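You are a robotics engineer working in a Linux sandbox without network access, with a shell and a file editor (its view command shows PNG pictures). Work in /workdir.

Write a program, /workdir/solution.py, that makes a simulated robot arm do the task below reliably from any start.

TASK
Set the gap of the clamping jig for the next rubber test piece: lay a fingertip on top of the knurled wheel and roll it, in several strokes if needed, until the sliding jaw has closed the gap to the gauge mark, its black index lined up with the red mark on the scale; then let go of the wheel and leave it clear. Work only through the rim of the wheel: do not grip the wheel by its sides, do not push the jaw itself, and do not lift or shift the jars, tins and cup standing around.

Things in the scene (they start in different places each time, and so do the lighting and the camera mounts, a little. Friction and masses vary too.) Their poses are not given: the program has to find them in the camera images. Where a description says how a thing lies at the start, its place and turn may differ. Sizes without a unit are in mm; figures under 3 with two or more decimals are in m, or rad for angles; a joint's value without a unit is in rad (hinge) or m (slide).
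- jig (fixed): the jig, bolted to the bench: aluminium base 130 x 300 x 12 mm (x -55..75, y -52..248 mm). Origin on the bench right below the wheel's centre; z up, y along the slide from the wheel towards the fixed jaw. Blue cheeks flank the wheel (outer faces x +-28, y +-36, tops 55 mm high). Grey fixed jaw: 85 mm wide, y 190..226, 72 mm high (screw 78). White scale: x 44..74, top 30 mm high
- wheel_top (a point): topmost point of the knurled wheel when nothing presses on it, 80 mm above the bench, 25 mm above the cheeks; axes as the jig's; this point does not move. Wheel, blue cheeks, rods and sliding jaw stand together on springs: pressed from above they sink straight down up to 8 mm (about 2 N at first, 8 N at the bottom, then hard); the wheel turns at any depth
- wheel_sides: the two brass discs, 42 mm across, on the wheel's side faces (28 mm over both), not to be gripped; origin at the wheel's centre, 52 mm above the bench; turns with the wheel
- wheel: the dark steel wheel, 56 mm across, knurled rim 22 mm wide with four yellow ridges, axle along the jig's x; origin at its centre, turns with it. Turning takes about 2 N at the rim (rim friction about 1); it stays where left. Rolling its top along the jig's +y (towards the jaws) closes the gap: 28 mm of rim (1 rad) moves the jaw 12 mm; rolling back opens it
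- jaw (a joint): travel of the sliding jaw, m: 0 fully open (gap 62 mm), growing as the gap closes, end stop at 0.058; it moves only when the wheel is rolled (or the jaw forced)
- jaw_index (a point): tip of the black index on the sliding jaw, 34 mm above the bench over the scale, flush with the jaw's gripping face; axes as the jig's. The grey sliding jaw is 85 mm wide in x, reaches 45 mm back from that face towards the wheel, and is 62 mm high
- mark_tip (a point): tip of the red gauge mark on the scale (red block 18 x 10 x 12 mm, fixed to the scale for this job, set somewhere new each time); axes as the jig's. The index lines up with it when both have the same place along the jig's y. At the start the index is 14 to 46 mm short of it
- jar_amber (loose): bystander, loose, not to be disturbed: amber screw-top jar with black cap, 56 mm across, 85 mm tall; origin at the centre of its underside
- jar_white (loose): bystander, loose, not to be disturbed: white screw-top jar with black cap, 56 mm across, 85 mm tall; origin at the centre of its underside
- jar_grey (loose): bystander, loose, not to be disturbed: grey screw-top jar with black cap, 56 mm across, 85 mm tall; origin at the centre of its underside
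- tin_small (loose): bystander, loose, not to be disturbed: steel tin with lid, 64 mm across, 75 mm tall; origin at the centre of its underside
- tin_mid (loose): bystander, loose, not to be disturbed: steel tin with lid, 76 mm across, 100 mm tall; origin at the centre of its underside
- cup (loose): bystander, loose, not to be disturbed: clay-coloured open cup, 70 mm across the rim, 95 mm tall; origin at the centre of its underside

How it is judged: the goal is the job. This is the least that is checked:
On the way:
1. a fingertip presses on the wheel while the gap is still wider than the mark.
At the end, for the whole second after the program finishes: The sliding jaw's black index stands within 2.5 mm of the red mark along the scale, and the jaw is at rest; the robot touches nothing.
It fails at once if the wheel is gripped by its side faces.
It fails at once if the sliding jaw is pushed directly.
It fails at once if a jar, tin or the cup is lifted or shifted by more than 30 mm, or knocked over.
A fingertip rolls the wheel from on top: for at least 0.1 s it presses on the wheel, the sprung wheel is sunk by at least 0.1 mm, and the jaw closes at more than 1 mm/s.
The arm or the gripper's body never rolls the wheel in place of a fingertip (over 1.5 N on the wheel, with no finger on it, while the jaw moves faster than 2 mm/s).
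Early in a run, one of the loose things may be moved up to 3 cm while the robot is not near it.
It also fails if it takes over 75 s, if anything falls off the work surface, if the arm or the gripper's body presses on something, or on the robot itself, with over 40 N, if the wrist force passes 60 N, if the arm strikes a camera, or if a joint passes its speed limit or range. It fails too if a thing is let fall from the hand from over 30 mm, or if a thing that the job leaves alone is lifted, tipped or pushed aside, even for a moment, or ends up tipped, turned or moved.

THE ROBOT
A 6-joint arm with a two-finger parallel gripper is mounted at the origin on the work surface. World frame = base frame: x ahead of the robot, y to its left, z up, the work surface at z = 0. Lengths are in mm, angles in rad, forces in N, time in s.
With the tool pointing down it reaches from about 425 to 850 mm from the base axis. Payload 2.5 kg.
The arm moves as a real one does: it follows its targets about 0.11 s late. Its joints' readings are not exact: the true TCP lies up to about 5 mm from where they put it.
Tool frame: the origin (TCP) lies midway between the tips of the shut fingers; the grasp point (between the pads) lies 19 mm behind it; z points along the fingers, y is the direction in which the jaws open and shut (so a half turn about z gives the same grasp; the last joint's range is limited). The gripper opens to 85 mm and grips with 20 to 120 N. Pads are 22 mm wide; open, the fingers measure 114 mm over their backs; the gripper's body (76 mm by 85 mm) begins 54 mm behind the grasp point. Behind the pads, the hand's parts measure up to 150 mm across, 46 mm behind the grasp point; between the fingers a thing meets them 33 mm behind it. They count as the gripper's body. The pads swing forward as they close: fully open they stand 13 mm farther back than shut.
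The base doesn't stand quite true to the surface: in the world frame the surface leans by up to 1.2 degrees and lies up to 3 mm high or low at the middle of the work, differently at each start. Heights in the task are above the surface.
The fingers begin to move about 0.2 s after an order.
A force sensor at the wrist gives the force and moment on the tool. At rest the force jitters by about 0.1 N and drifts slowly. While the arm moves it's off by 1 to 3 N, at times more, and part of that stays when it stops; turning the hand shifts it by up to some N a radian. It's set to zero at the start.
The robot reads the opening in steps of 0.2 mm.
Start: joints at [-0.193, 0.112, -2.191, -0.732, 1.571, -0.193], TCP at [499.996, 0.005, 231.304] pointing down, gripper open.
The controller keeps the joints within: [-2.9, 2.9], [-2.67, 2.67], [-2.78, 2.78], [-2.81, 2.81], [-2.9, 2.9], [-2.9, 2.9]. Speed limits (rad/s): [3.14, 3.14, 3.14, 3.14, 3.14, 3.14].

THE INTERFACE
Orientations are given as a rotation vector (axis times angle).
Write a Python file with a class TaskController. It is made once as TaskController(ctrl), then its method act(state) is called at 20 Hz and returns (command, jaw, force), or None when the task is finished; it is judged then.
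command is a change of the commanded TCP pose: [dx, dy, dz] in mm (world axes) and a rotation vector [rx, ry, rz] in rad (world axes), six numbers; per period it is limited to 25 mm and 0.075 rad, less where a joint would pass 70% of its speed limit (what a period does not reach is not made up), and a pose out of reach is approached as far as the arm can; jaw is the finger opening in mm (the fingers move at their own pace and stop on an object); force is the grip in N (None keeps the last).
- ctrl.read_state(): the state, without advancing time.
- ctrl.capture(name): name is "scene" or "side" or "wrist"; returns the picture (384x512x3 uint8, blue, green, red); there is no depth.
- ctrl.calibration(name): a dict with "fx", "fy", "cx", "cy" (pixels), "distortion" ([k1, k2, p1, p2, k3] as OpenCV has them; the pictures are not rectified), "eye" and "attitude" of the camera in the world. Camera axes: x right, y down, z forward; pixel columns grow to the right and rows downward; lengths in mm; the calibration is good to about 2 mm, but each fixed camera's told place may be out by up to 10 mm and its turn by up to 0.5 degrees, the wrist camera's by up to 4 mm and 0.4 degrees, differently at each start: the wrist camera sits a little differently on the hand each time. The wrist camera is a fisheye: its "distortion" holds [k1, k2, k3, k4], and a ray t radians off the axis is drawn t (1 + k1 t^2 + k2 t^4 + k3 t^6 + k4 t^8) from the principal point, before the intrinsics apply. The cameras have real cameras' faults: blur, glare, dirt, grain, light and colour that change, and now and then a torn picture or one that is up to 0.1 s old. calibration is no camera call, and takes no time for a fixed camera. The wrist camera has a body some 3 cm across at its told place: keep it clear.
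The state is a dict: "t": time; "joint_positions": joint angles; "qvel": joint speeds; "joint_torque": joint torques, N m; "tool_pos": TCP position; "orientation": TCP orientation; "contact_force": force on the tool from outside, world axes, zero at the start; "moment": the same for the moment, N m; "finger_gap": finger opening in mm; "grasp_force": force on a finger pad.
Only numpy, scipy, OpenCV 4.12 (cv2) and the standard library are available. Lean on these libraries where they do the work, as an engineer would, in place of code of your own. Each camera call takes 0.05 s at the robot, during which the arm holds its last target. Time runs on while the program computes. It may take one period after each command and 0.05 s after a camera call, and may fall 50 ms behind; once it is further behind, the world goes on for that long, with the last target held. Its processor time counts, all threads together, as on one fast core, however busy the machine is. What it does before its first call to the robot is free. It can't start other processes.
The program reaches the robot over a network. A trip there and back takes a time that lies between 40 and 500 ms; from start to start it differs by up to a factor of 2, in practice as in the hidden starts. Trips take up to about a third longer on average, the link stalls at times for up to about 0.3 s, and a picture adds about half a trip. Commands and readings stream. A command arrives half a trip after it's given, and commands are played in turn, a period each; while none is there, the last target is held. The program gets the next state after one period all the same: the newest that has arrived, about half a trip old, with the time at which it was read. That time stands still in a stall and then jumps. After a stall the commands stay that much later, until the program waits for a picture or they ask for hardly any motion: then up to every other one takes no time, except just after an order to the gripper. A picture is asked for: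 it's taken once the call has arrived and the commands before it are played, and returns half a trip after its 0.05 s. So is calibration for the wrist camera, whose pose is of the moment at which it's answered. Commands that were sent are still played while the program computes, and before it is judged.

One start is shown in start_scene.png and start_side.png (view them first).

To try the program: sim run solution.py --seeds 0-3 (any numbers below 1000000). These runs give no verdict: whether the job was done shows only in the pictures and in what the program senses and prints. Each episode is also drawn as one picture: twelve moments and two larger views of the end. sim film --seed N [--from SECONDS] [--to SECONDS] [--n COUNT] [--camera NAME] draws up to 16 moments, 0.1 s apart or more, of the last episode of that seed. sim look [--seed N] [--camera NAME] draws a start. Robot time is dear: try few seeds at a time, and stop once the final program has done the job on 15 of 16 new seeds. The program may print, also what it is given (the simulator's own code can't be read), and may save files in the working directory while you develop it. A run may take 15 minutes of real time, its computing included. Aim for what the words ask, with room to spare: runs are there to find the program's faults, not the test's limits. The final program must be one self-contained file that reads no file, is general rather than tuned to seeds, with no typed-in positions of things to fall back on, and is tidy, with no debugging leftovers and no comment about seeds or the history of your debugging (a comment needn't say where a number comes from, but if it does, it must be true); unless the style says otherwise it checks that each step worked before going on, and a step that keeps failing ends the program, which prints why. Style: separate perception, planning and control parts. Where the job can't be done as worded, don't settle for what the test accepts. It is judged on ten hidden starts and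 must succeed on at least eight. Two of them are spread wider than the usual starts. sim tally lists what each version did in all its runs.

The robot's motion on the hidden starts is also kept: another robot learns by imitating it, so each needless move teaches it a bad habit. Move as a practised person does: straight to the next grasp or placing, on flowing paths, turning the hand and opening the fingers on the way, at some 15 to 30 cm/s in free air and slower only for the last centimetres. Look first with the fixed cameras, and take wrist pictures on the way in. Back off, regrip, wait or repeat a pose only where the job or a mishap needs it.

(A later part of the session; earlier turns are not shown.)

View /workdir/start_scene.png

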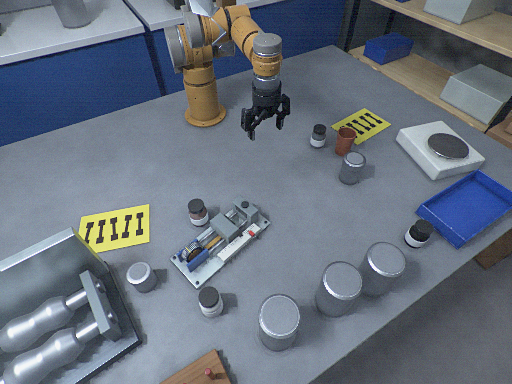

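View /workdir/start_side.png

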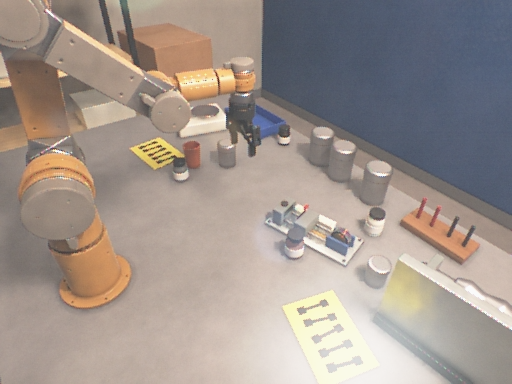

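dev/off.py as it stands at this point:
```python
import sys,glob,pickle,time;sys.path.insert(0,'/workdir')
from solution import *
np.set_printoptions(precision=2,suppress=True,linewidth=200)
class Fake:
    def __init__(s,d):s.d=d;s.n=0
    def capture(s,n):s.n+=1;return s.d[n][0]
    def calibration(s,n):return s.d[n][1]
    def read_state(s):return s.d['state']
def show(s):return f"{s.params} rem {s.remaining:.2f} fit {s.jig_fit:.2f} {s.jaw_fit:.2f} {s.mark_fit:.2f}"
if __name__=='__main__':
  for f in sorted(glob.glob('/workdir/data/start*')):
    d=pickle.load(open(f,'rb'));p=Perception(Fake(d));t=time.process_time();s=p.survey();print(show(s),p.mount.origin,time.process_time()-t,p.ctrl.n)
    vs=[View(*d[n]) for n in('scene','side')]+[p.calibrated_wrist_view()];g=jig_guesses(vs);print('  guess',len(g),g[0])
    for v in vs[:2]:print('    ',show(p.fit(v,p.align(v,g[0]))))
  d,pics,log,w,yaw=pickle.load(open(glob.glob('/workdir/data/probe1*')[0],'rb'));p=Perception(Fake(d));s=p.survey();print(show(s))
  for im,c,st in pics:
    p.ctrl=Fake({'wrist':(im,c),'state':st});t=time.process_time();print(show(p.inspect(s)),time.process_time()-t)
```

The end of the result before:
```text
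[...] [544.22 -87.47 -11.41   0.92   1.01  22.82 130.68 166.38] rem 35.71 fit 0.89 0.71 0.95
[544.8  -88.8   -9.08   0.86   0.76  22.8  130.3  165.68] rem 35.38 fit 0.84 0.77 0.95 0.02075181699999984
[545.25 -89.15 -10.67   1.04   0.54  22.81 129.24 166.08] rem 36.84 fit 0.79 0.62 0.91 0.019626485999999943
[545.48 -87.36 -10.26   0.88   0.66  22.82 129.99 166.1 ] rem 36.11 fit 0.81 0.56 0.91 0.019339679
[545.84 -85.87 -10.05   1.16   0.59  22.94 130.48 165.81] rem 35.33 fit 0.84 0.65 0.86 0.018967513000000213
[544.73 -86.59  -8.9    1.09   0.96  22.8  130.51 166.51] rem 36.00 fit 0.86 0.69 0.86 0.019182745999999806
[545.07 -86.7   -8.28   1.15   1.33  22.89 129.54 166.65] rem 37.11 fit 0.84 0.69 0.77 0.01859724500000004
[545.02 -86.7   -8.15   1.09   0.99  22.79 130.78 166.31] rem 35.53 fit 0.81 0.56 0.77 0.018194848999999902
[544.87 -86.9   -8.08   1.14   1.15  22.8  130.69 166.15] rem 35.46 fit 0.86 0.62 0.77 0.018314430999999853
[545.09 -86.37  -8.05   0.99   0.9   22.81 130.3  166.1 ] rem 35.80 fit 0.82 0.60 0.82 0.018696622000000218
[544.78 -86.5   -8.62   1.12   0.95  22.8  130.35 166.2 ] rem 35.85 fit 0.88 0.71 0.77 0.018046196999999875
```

```bash
cd /workdir; cat > dev/wrap.py <<'E'
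import sys,os,pickle,time;sys.path.insert(0,'/workdir')
import numpy as np, solution as S
np.set_printoptions(precision=2,suppress=True,linewidth=200)
class Rec:
    def __init__(s,c):s.c=c;s.ev=[]
    def capture(s,n):r=s.c.capture(n);s.ev.append(('cap',n,r));return r
    def calibration(s,n):r=s.c.calibration(n);s.ev.append(('cal',n,r));return r
    def read_state(s):r=s.c.read_state();s.ev.append(('st',None,r));return r
class Logged(S.TaskController):
    CLOSEUP=True
    def __init__(s,ctrl):
        s.rec=Rec(ctrl);super().__init__(s.rec);s.log=[];s.phase='';s.jig=None;s.seen=[]
        for n in('survey','inspect'):
            def w(*a,f=getattr(s.perception,n),n=n):
                r=f(*a);s.seen.append(r);print(f"{n} t={ctrl.read_state()['t']:.2f} {r.params} rem {r.remaining:.2f} fit {r.jig_fit:.2f} {r.jaw_fit:.2f} {r.mark_fit:.2f}");return r
            setattr(s.perception,n,w)
        for n in('approach','look','press','roll','leave'):
            def g(*a,f=getattr(s,n),n=n,**k):
                s.phase=n
                if n=='roll':s.jig=a[0];print(f"  roll {a[1]:.1f} -> jaw {a[1]*12/28:.2f} depth {s.depth:.2f} load {s.load()}")
                return (yield from f(*a,**k))
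            setattr(s,n,g)
    def run(s):
        yield from super().run()
        print('done t',s.state['t'],'mount',s.perception.mount.origin if s.perception.mount else None,'pictures',sum(e[0]=='cap' for e in s.rec.ev))
        s.close=None
        if s.CLOSEUP and s.seen:
            s.phase='closeup';r=s.seen[-1];g=r.pose.apply((-15,r.params[7]+11,108));a=s.target.origin
            yield from s.follow(S.curve([a,a+(0,0,25),g+(0,0,15),g],200,.5));yield from s.hold(.3)
            s.close=(s.rec.c.capture('wrist'),s.rec.c.read_state())
        k=int(time.time())%100000
        fn=f'/workdir/data/run_{k}_{os.getpid()}.pkl';print(fn)
        m=s.perception.mount
        pickle.dump(dict(ev=s.rec.ev,log=s.log,seen=[r.params for r in s.seen],close=s.close,mount=(m.rotation.as_rotvec(),m.origin)),open(fn,'wb'))
    def act(s,st):
        r=super().act(st);s.log.append((st,s.target.origin.copy(),s.phase));return r
TaskController=Logged
E
cat > dev/probe2.py <<'E'
import sys;sys.path.insert(0,'/workdir/dev')
from wrap import *
class TaskController(Logged):
    first=True
    def press(s,jig,stroke,feel):
        if s.first:
            s.first=False;s.phase='probe';P=lambda d:jig.apply(S.on_rim(0.,-d));d=-11
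            yield from s.follow(S.landing_path(s.target.origin,P(d)),S.working_attitude(jig));yield from s.hold(.3);tr=[]
            while s.load()[2]<10 and d<16:
                d+=.3;yield from s.follow([P(d)]);tr.append((80-jig.inverse().apply(s.state['tool_pos'])[2],*s.load()))
            tr=np.array(tr);print(tr[::2].T);d0=tr[np.argmax(tr[:,3]>np.median(tr[:8,3])+1.3),0];print('CONTACT at',d0);s.depth=d0+4.5
            yield from s.leave(jig,S.above_rim(-stroke/2,12));s.phase='press'
        yield from super().press(jig,stroke,feel)
E
sim run dev/probe2.py --seeds 1-3
```

```text
seed 1: ran (13.72 s, 0.14 s of it while the program computed)
  peaks (forces smoothed over 0.04 s; joint_speed as a share of its limit): {'wrist_N': 17.65, 'joint_speed': 0.31}
  printed:
    survey t=0.76 [544.31 -87.5  -11.44   0.92   1.    22.83 130.68 166.33] rem 35.65 fit 0.89 0.75 0.95
    inspect t=2.07 [544.72 -86.18  -8.54   1.11   1.14  22.89 130.77 166.43] rem 35.66 fit 0.84 0.57 0.86
    [[-11.23 -11.23 -11.1  -10.43  -9.55  -8.93  -8.32  -7.72  -7.12  -6.52  -5.97  -5.6   -5.05  -4.33  -3.78  -3.69]
     [  0.54   0.3    0.5    0.24   0.6    0.38   0.47   0.05   0.08   0.35   0.34  -1.27  -1.81  -1.68  -2.88  -5.25]
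     [ -0.12  -0.05   0.05   0.08  -0.01  -0.05   0.2    0.16   0.03   0.02  -0.21   0.28   0.4    0.19   0.52   0.25]
     [  0.24   0.36   0.63   0.25  -0.09  -0.    -0.22   0.04   0.14   0.15   0.02   2.44   2.99   3.33   5.78   9.17]]
    CONTACT at -5.839920769769577
    Stopped: the wheel's springs were not felt under the fingertips.
    done t 10.8083 mount [  81.72   12.37 -139.95] pictures 4
    /workdir/data/run_13494_3178.pkl
seed 2: ran (12.15 s, 0.12 s of it while the program computed)
  peaks (forces smoothed over 0.04 s; joint_speed as a share of its limit): {'wrist_N': 35.56, 'joint_speed': 0.21}
  printed:
    survey t=0.98 [ 535.6  -201.94  -13.71    1.32   -0.4   -21.56  137.67  170.73] rem 33.06 fit 0.85 0.42 0.82
    inspect t=2.74 [ 537.61 -197.59  -11.22    1.44    0.18  -21.78  138.56  170.79] rem 32.23 fit 0.81 0.71 0.82
    [[-11.12 -11.07 -11.1  -10.76 -10.08  -9.41  -8.72  -8.1   -7.54  -7.54  -6.31  -6.14  -5.92  -5.33  -4.91  -4.13  -3.89]
     [ -0.25  -0.21  -0.53  -0.36   0.07  -0.09  -0.31  -0.14   0.07   0.07  -0.14  -0.2   -2.1   -1.94  -2.    -2.24  -6.47]
     [  0.14  -0.1   -0.03   0.07   0.02   0.12   0.07   0.07   0.01   0.01  -0.16  -0.04   0.64   0.8    1.02   1.16   3.02]
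     [  0.45   0.17   0.3    0.38   0.1    0.29   0.43   0.47   0.44   0.44   0.04  -0.05   2.51   2.72   2.81   3.79   9.8 ]]
    CONTACT at -5.917087654553626
    Stopped: the wheel's springs were not felt under the fingertips.
    done t 9.1833 mount [  83.19    9.23 -141.01] pictures 4
    /workdir/data/run_13492_3180.pkl
seed 3: ran (10.87 s, 0.11 s of it while the program computed)
  peaks (forces smoothed over 0.04 s; joint_speed as a share of its limit): {'wrist_N': 18.12, 'joint_speed': 0.22}
  printed:
    survey t=0.65 [ 542.17 -190.64  -13.88    0.67   -0.2     3.71  140.63  165.92] rem 25.29 fit 0.80 0.75 0.91
    inspect t=2.28 [ 544.09 -187.62  -11.12    0.99   -0.62    3.78  141.69  166.94] rem 25.25 fit 0.80 0.69 1.00
    [[-11.17 -11.2  -10.92 -10.13  -9.45  -8.81  -8.25  -7.64  -7.03  -6.37  -5.82  -5.43  -4.9   -4.19  -3.69  -3.56]
     [  0.05  -0.01   0.02   0.03   0.03  -0.04   0.16   0.21   0.11   0.21  -0.3   -1.77  -1.75  -1.81  -3.13  -6.47]
     [ -0.67  -0.56  -0.31  -0.5   -0.22  -0.22  -0.09  -0.23  -0.32  -0.2   -0.47   0.29   0.34   0.74   1.36   2.76]
     [  0.11   0.34   0.42   0.18   0.36   0.23   0.33   0.24   0.36   0.36   0.59   2.89   3.41   3.7    6.3   10.56]]
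    CONTACT at -5.726763632355826
    Stopped: the wheel's springs were not felt under the fingertips.
    done t 8.025 mount [  79.77    9.59 -139.12] pictures 4
    /workdir/data/run_13490_3182.pkl
seed 1 drawn, picture: /workdir/pics/film_8_1.png
seed 2 drawn, picture: /workdir/pics/film_8_2.png
seed 3 drawn, picture: /workdir/pics/film_8_3.png
3 run
```

View /workdir/pics/film_8_3.png

```bash
cd /workdir; cat > dev/trace.py <<'E'
from off import *
d=pickle.load(open(sys.argv[1],'rb'));J=JigModel.pose(d['seen'][1]).inverse()
a,b=(float(x) for x in sys.argv[2:4]) if len(sys.argv)>2 else(0,99)
for st,p,ph in d['log']:
    if a<=st['t']<=b:print(f"{st['t']:.2f} {ph:8s}",J.apply(p),J.apply(st['tool_pos']),J.rotation.apply(st['contact_force']),st['moment'],round(st['finger_gap'],1),round(st['grasp_force'],1))
E
python3 dev/trace.py data/run_13490_3182.pkl 3.6 8.2
```

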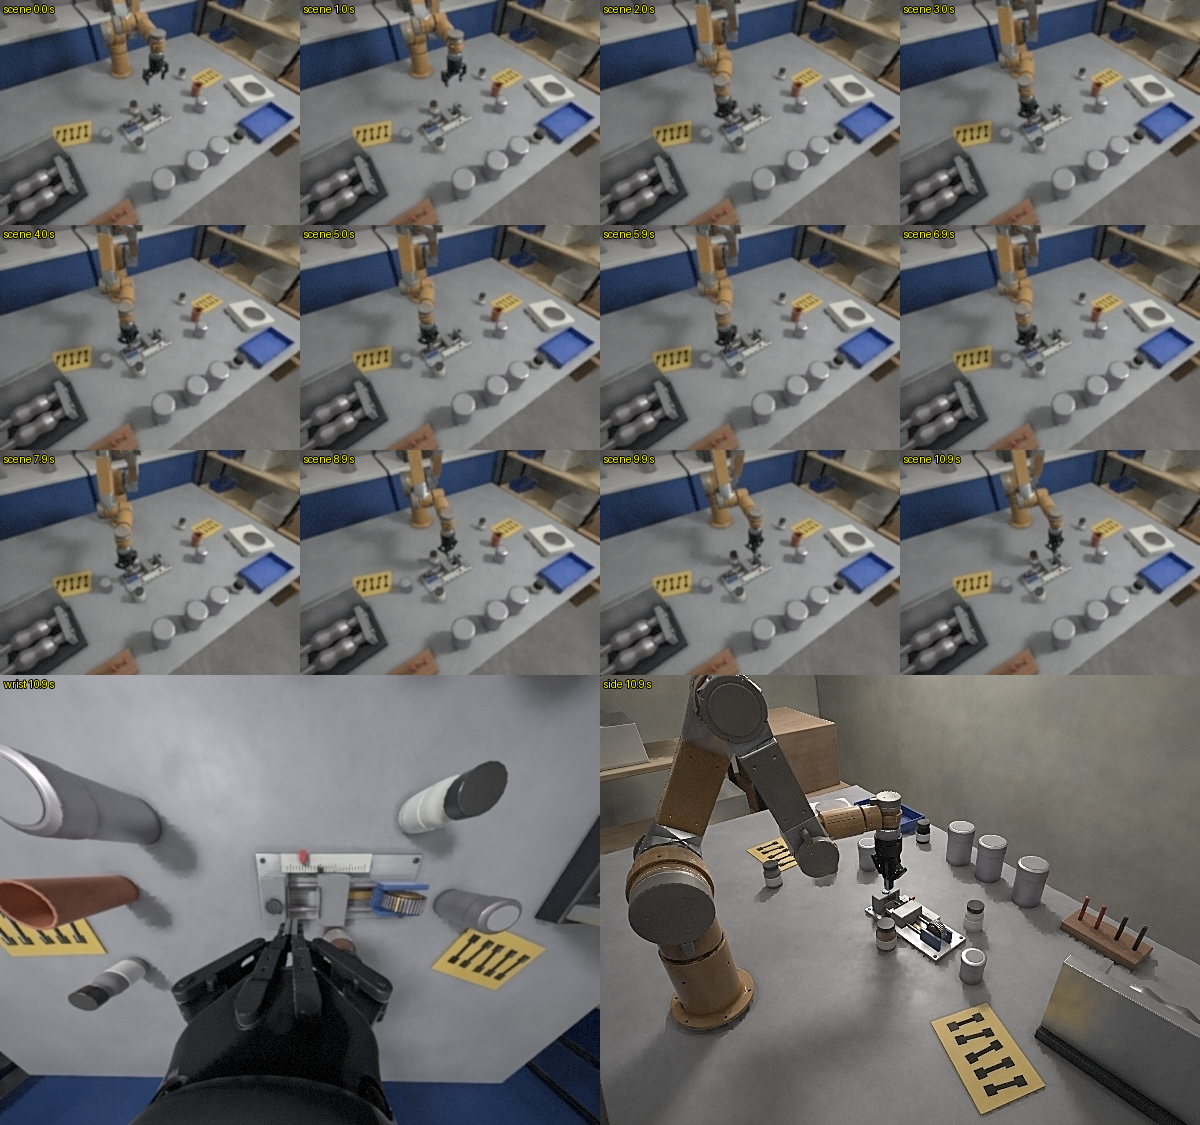

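```text
3.64 probe    [ 0.   0.  88.9] [ 0.11  0.14 90.13] [-0.19 -0.27 -0.27] [0.   0.   0.01] 0.0 0.0
3.68 probe    [ 0.   0.  88.6] [ 0.09  0.14 89.83] [-0.2  -0.28 -0.26] [ 0.02  0.02 -0.01] 0.0 0.0
3.74 probe    [ 0.   0.  88.3] [ 0.07  0.13 89.45] [-0.17  0.01 -0.09] [ 0.01  0.02 -0.01] 0.0 0.0
3.79 probe    [ 0.  0. 88.] [ 0.07  0.14 89.12] [-0.07  0.05 -0.27] [ 0.01  0.01 -0.01] 0.0 0.0
3.84 probe    [ 0.  -0.  87.7] [ 0.05  0.13 88.81] [-0.24  0.01 -0.22] [ 0.01  0.02 -0.01] 0.0 0.0
3.88 probe    [ 0.   0.  87.4] [ 0.05  0.13 88.61] [-0.3   0.01 -0.33] [0.01 0.01 0.01] 0.0 0.0
3.93 probe    [ 0.   0.  87.1] [ 0.04  0.14 88.25] [-0.04  0.13 -0.13] [-0. -0.  0.] 0.0 0.0
3.98 probe    [ 0.   0.  86.8] [ 0.03  0.13 87.94] [-0.1   0.01 -0.17] [0.01 0.02 0.  ] 0.0 0.0
4.03 probe    [-0.   0.  86.5] [ 0.02  0.12 87.64] [ 0.   -0.01 -0.21] [ 0.02  0.01 -0.  ] 0.0 0.0
4.08 probe    [ 0.   0.  86.2] [ 0.02  0.13 87.33] [-0.29  0.14 -0.02] [0.02 0.01 0.01] 0.0 0.0
4.13 probe    [ 0.  -0.  85.9] [ 0.01  0.12 87.03] [-0.1  -0.09 -0.09] [-0.    0.01 -0.01] 0.0 0.0
4.17 probe    [ 0.   0.  85.6] [ 0.    0.12 86.78] [-0.    0.06 -0.1 ] [ 0.01  0.02 -0.  ] 0.0 0.0
4.24 probe    [ 0.   0.  85.3] [-0.01  0.12 86.37] [ 0.01  0.02 -0.09] [0.01 0.01 0.01] 0.0 0.0
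4.28 probe    [ 0.  0. 85.] [-0.02  0.11 86.11] [-0.08  0.05 -0.01] [0.01 0.01 0.  ] 0.0 0.0
4.33 probe    [ 0.   0.  84.7] [-0.02  0.11 85.82] [-0.52 -0.21  0.15] [ 0.01  0.02 -0.01] 0.0 0.3
4.38 probe    [ 0.   0.  84.4] [ 0.07  0.06 85.73] [-2.05  0.73  2.35] [ 0.18  0.34 -0.  ] -0.0 1.1
4.43 probe    [ 0.   0.  84.1] [ 0.06  0.06 85.43] [-1.91  0.68  2.44] [ 0.14  0.33 -0.01] -0.0 1.2
4.49 probe    [ 0.   0.  83.8] [ 0.07  0.05 85.09] [-1.87  0.92  2.82] [0.17 0.33 0.01] -0.0 1.3
4.53 probe    [ 0.   0.  83.5] [ 0.07  0.05 84.9 ] [-1.88  0.74  2.96] [0.15 0.32 0.01] -0.0 1.4
4.58 probe    [ 0.   0.  83.2] [ 0.06  0.04 84.54] [-1.77  0.82  3.14] [0.16 0.32 0.01] -0.0 1.5
4.64 probe    [ 0.   0.  82.9] [ 0.07  0.04 84.19] [-1.91  1.15  3.25] [ 0.15  0.33 -0.  ] -0.0 1.6
4.69 probe    [ 0.   0.  82.6] [ 0.07  0.03 83.88] [-1.66  1.04  3.43] [0.18 0.31 0.  ] -0.0 1.7
4.74 probe    [ 0.   0.  82.3] [ 0.12 -0.01 83.69] [-3.16  1.9   5.85] [0.32 0.61 0.01] -0.0 3.0
4.78 probe    [ 0.  0. 82.] [ 0.17 -0.04 83.62] [-4.73  2.56  8.04] [0.44 0.93 0.  ] -0.0 4.1
4.83 leave    [ 0.  -0.  81.7] [ 0.22 -0.18 83.56] [-6.35  3.59 10.11] [ 0.53  1.28 -0.  ] -0.0 5.2
4.89 leave    [ 0.01  0.02 82.72] [ 0.26 -0.47 83.51] [-7.47  3.79 12.24] [0.55 1.52 0.01] -0.0 6.2
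4.94 leave    [ 0.04  0.06 85.39] [ 0.3  -0.63 83.45] [-8.93  3.87 14.06] [ 0.61  1.8  -0.  ] -0.0 7.2
4.98 leave    [ 0.08  0.03 89.17] [ 0.32 -0.79 83.42] [-9.8   4.14 15.42] [ 0.63  1.97 -0.01] 0.0 8.0
5.03 leave    [ 0.08 -2.82 91.68] [ 0.31 -0.83 83.45] [-9.16  3.71 14.24] [ 0.56  1.88 -0.01] 0.0 7.3
5.09 leave    [ 0.05 -7.16 91.86] [ 0.07 -0.64 83.82] [-1.42 -0.94  3.13] [-0.15  0.26 -0.01] 0.0 1.8
5.14 leave    [  0.03 -10.94  91.94] [-0.33 -0.29 85.34] [ 0.81 -0.49  0.29] [-0.09 -0.16 -0.  ] 0.0 0.5
5.19 leave    [  0.01 -13.62  91.98] [-0.55 -0.69 87.74] [-0.19  1.46  0.1 ] [ 0.11  0.02 -0.01] 0.0 0.0
5.22 press    [  0.   -14.63  92.  ] [-0.41 -2.43 89.26] [-0.09  0.11 -0.14] [0.08 0.01 0.  ] 0.0 0.0
5.29 press    [  0.11 -14.45  91.25] [-0.04 -8.14 91.25] [ 0.5  -0.55 -0.22] [-0.02 -0.   -0.  ] 0.0 0.0
5.33 press    [  0.09 -14.48  89.03] [ -0.2  -11.2   91.65] [ 0.07 -0.46 -0.51] [-0.04  0.01 -0.01] 0.0 0.0
5.38 press    [  0.06 -14.53  86.15] [ -0.16 -13.53  92.27] [ 0.06 -0.73 -0.22] [-0.04  0.02 -0.  ] 0.0 0.0
5.43 press    [  0.03 -14.58  83.27] [  0.28 -15.15  92.71] [ 0.14 -0.61  0.7 ] [-0.05 -0.    0.  ] 0.0 0.0
5.49 press    [  0.01 -14.62  81.05] [  0.14 -14.88  90.99] [ 0.29 -0.28  0.03] [-0.    0.01  0.  ] 0.0 0.0
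5.54 press    [  0.   -14.63  80.17] [ -0.19 -14.64  88.28] [ 0.33  0.14 -0.81] [ 0.02  0.01 -0.  ] 0.0 0.0
5.59 press    [  0.   -14.63  80.17] [ -0.38 -14.8   85.32] [ 0.2  -0.27 -0.31] [-0.02  0.01  0.01] 0.0 0.0
5.64 press    [  0.   -14.63  80.17] [ -0.23 -14.95  82.98] [-1.54  0.16  4.74] [0.1  0.36 0.01] 0.0 2.1
5.69 press    [  0.   -14.63  80.17] [  0.04 -16.18  82.26] [-6.52 -0.59 11.35] [-0.17  1.4   0.03] -0.0 5.2
5.74 press    [ -0.03 -14.68  80.36] [  0.01 -17.    81.79] [-6.65 -1.98 14.12] [-0.45  1.36  0.03] -0.0 7.2
5.79 press    [ -0.02 -14.67  80.92] [  0.07 -17.05  81.84] [-7.42 -2.01 12.77] [-0.53  1.53  0.01] -0.0 6.4
5.84 press    [ -0.02 -14.66  81.65] [  0.07 -17.11  81.82] [-7.62 -1.63 13.18] [-0.37  1.55  0.02] -0.0 6.5
5.89 press    [ -0.01 -14.65  82.38] [  0.08 -17.1   81.82] [-7.65 -1.57 12.93] [-0.43  1.58  0.02] -0.0 6.5
5.93 press    [ -0.   -14.64  82.94] [  0.08 -17.11  81.84] [-7.51 -1.58 12.73] [-0.43  1.58  0.02] -0.0 6.3
5.98 press    [  0.   -14.63  83.17] [  0.04 -17.09  81.9 ] [-6.87 -1.88 11.27] [-0.45  1.4   0.02] -0.0 5.7
6.03 press    [ -0.03 -14.68  83.36] [ -0.05 -16.97  82.13] [-4.87 -3.16  6.96] [-0.74  0.95 -0.  ] -0.0 3.9
6.09 press    [ -0.02 -14.67  83.92] [ -0.17 -16.75  82.37] [-2.53 -3.49  3.76] [-0.73  0.48 -0.01] -0.0 2.4
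6.13 press    [ -0.02 -14.66  84.65] [ -0.18 -16.41  82.52] [-2.31 -2.86  3.19] [-0.64  0.44 -0.  ] -0.0 2.1
6.17 press    [ -0.01 -14.65  85.38] [ -0.2  -16.25  82.65] [-1.99 -2.84  3.13] [-0.62  0.38 -0.  ] -0.0 2.0
6.23 press    [ -0.   -14.64  85.94] [ -0.21 -16.09  83.01] [-2.22 -3.1   2.91] [-0.62  0.34 -0.  ] -0.0 1.9
6.28 press    [  0.   -14.63  86.17] [ -0.2  -15.81  83.43] [-2.08 -2.62  2.38] [-0.57  0.4   0.01] -0.0 1.7
6.34 press    [  0.   -14.63  86.17] [ -0.19 -15.62  84.38] [-2.26 -2.58  1.55] [-0.54  0.42  0.  ] -0.0 1.3
6.39 press    [  0.   -14.63  86.17] [  0.26 -14.89  85.13] [ 0.4   0.17 -0.2 ] [-0.02 -0.01  0.  ] -0.0 0.1
6.44 press    [  0.   -14.63  86.17] [  0.4  -13.95  85.41] [-0.06  0.27 -0.21] [ 0.04  0.01 -0.01] -0.0 0.0
6.49 press    [  0.03 -14.59  85.98] [  0.19 -14.13  85.6 ] [-0.18 -0.35 -0.13] [0.   0.02 0.01] 0.0 0.0
6.54 press    [  0.02 -14.59  85.41] [  0.21 -14.17  85.76] [-0.25 -0.23 -0.06] [-0.    0.02  0.  ] 0.0 0.0
6.58 press    [  0.02 -14.61  84.68] [  0.29 -13.99  85.81] [-0.    0.34  0.05] [ 0.03 -0.01  0.  ] 0.0 0.0
6.64 press    [  0.01 -14.62  83.95] [  0.08 -14.32  85.79] [-0.08  0.11  0.04] [-0.01  0.02 -0.01] 0.0 0.0
6.67 press    [  0.   -14.63  83.39] [  0.01 -14.4   85.77] [-0.22 -0.12  0.05] [-0.    0.03  0.02] 0.0 0.0
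6.74 press    [  0.   -14.63  83.17] [  0.14 -14.31  85.73] [0.05 0.24 0.24] [0. 0. 0.] 0.0 0.0
6.79 press    [  0.   -14.63  83.17] [  0.11 -14.5   85.23] [-0.06 -0.05 -0.08] [-0.01  0.01 -0.  ] 0.0 0.0
6.83 press    [  0.   -14.63  83.17] [  0.23 -14.54  84.8 ] [-1.54  0.79  1.82] [0.16 0.28 0.01] 0.0 1.0
6.88 press    [  0.   -14.63  83.17] [  0.21 -14.54  84.34] [-1.39  0.75  2.26] [0.16 0.23 0.  ] 0.0 1.2
6.94 press    [  0.   -14.63  83.17] [  0.18 -14.56  83.8 ] [-0.98  0.81  2.45] [0.18 0.15 0.01] 0.0 1.3
6.99 press    [  0.03 -14.59  82.98] [  0.2  -14.56  83.69] [-0.97  0.77  2.67] [ 0.2   0.18 -0.  ] 0.0 1.4
7.04 press    [  0.02 -14.59  82.41] [  0.19 -14.57  83.6 ] [-1.02  0.75  2.81] [0.21 0.18 0.  ] 0.0 1.4
7.08 press    [  0.02 -14.61  81.68] [  0.2  -14.57  83.56] [-0.98  0.82  2.9 ] [0.21 0.19 0.02] 0.0 1.4
7.14 press    [  0.01 -14.62  80.95] [  0.21 -14.59  83.45] [-1.09  0.87  2.9 ] [ 0.21  0.21 -0.  ] 0.0 1.5
7.18 press    [  0.   -14.63  80.39] [  0.22 -14.59  83.21] [-1.31  0.95  3.39] [0.2  0.25 0.01] 0.0 1.6
7.23 press    [  0.   -14.63  80.17] [  0.27 -14.83  82.86] [-1.83  0.45  6.08] [0.15 0.43 0.  ] 0.0 3.1
7.29 press    [  0.   -14.63  80.17] [  0.31 -15.48  82.54] [-3.37 -0.25  8.79] [0.   0.61 0.02] -0.0 4.5
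7.32 press    [  0.   -14.63  80.17] [  0.35 -15.74  82.42] [-3.96 -0.37  9.72] [-0.08  0.74  0.01] -0.0 4.9
7.32 press    [  0.   -14.63  80.17] [  0.35 -15.74  82.42] [-3.96 -0.37  9.72] [-0.08  0.74  0.01] -0.0 4.9
7.43 press    [  0.   -14.63  80.17] [  0.4  -16.41  82.1 ] [-4.85 -1.05 12.08] [-0.25  0.96  0.01] -0.0 6.1
7.49 press    [  0.01 -14.61  81.24] [  0.42 -16.43  82.09] [-5.17 -1.14 12.24] [-0.24  0.99  0.01] -0.0 6.2
7.53 press    [  0.04 -14.57  84.07] [  0.42 -16.44  82.09] [-5.13 -1.03 12.17] [-0.24  1.    0.02] -0.0 6.1
7.58 press    [  0.08 -14.5   88.07] [  0.42 -16.44  82.09] [-5.14 -1.1  12.15] [-0.25  1.    0.02] -0.0 6.1
7.64 press    [  0.13 -14.42  92.66] [  0.41 -16.43  82.09] [-5.11 -1.13 12.02] [-0.25  0.98  0.01] -0.0 6.1
7.68 press    [  0.18 -14.34  97.25] [  0.27 -16.33  82.29] [-2.47 -2.54  8.05] [-0.53  0.38 -0.01] -0.0 4.5
7.74 press    [  0.23 -14.27 101.26] [ -0.2  -15.46  83.52] [ 1.58 -2.68  0.92] [-0.42 -0.38 -0.01] -0.0 1.2
7.79 press    [  0.26 -14.22 104.09] [ -0.72 -14.43  86.08] [-0.29 -0.04 -0.9 ] [ 0.05 -0.   -0.  ] -0.0 0.0
7.84 press    [  0.27 -14.2  105.16] [ -0.92 -14.01  90.09] [-0.89 -0.84 -0.96] [ 0.01  0.03 -0.01] 0.0 0.0
7.89 press    [  0.27 -14.2  105.16] [ -0.39 -14.29  95.43] [-0.37 -0.77  0.82] [ 0.    0.02 -0.01] 0.0 0.0
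7.92 press    [  0.27 -14.2  105.16] [  0.   -14.4   98.85] [-0.28 -0.17  1.03] [-0.    0.01  0.  ] 0.0 0.0
7.99 press    [  0.27 -14.2  105.16] [  0.31 -14.32 103.55] [-0.71  0.06  0.45] [ 0.02  0.02 -0.  ] 0.0 0.0
8.03 closeup  [  0.27 -14.2  105.16] [  0.32 -14.33 104.75] [-0.29 -0.13  0.94] [0.01 0.   0.  ] 0.0 0.0
8.07 closeup  [  0.26 -13.94 106.58] [  0.14 -14.19 105.21] [ 0.07 -0.33  0.24] [ 0.    0.02 -0.01] 0.0 0.0
8.13 closeup  [  0.11 -11.51 109.87] [ -0.29 -13.9  104.67] [-0.4  -0.53 -0.52] [-0.01  0.01 -0.01] 0.0 0.0
8.18 closeup  [ -0.3   -5.83 113.05] [ -0.41 -13.84 104.56] [-0.27 -0.45 -0.7 ] [ 0.    0.01 -0.  ] 0.0 0.0
```

```bash
cd /workdir; cat > dev/probe3.py <<'E'
import sys;sys.path.insert(0,'/workdir/dev')
from wrap import *
S.MAX_STROKE=2*(7+28*np.radians(25))
class TaskController(Logged):
    first=True
    def press(s,jig,stroke,feel):
        if s.first:
            s.first=False;s.phase='probe';P=lambda x,d:jig.apply(S.on_rim(0.,-d)+(x,0,0));I=jig.inverse()
            yield from s.follow(S.landing_path(s.target.origin,P(0,-9)),S.working_attitude(jig))
            for x,d in[(0,-9),(0,-5),(0,-3),(0,-2),(-.5,-2),(-1,-2),(-1.5,-2),(-1.5,-1),(-1.5,-9),(6,-9),(6,-5),(6,-3),(6,-2),(6,-9)]:
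                yield from s.follow(np.linspace(s.target.origin,P(x,d),6)[1:]);yield from s.hold(.55)
                print(x,d,I.apply(s.state['tool_pos']),I.rotation.apply(s.load()),s.state['moment'])
                if (x,d) in[(0,-9),(-1.5,-1)]:s.ctrl.capture('wrist');s.ctrl.read_state()
            s.depth=-3.2
            yield from s.leave(jig,S.above_rim(-stroke/2,12));s.phase='press'
        yield from super().press(jig,stroke,False)
E
sim run dev/probe3.py --seeds 3
```

```text
seed 3: ran (21.11 s)
  peaks (forces smoothed over 0.04 s; joint_speed as a share of its limit): {'wrist_N': 18.87, 'joint_speed': 0.22}
  printed:
    survey t=0.54 [ 542.17 -190.64  -13.88    0.67   -0.2     3.71  140.63  165.92] rem 25.29 fit 0.80 0.75 0.91
    inspect t=2.18 [ 544.07 -187.61  -11.16    1.02   -0.6     3.75  141.7   167.01] rem 25.31 fit 0.78 0.65 1.00
    0 -9 [ 0.14  0.12 89.14] [ 0.07 -0.12  0.44] [-0.01  0.   -0.  ]
    0 -5 [ 0.03  0.08 85.03] [-1.62  1.12  3.18] [0.22 0.27 0.  ]
    0 -3 [ 0.17 -0.3  83.65] [-4.79  2.9   9.07] [0.48 1.06 0.  ]
    0 -2 [ 0.3  -0.95 83.48] [-8.89  4.03 15.29] [0.62 1.91 0.  ]
    -0.5 -2 [ 0.26 -1.15 83.53] [-7.67  3.85 13.91] [0.59 1.63 0.01]
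    -1 -2 [ 0.17 -1.13 83.57] [-5.05  3.05 12.51] [0.5  1.08 0.  ]
    -1.5 -2 [ 0.08 -1.11 83.61] [-2.3   2.38 11.11] [0.4  0.53 0.01]
    -1.5 -1 [ 0.19 -1.32 83.51] [-5.88  3.8  14.65] [0.62 1.23 0.01]
    -1.5 -9 [-1.73 -0.06 88.69] [-0.21 -0.03  0.2 ] [0.01 0.03 0.01]
    6 -9 [ 5.95 -0.01 89.04] [0.05 0.06 0.22] [0.01 0.   0.  ]
    6 -5 [ 5.83  0.11 84.86] [-2.51  1.35  2.87] [ 0.24  0.56 -0.  ]
    6 -3 [ 6.2  -0.36 83.64] [-6.28  2.87  8.82] [0.44 1.37 0.  ]
    6 -2 [ 6.36 -0.9  83.45] [-10.69   4.01  15.16] [ 0.58  2.29 -0.02]
    6 -9 [ 6.21 -0.04 88.9 ] [-0.12 -0.07  0.16] [-0.02  0.02 -0.01]
      roll 29.5 -> jaw 12.66 depth -3.20 load [0.26 0.17 0.65]
    inspect t=16.75 [ 543.67 -187.74  -11.54    1.18   -0.26    3.76  153.42  167.27] rem 13.85 fit 0.80 0.70 1.00
      roll 32.3 -> jaw 13.85 depth -3.20 load [0.21 0.3  0.57]
    inspect t=18.44 [ 543.94 -188.59  -11.85    1.19   -0.75    3.69  167.2   167.13] rem -0.07 fit 0.79 0.74 1.00
    Gap set in 2 stroke(s); the index is 0.1 mm from the mark.
    done t 18.4417 mount [  79.77    9.59 -139.12] pictures 8
    /workdir/data/run_13591_5482.pkl
seed 3 drawn, picture: /workdir/pics/film_9_3.png
1 run
```

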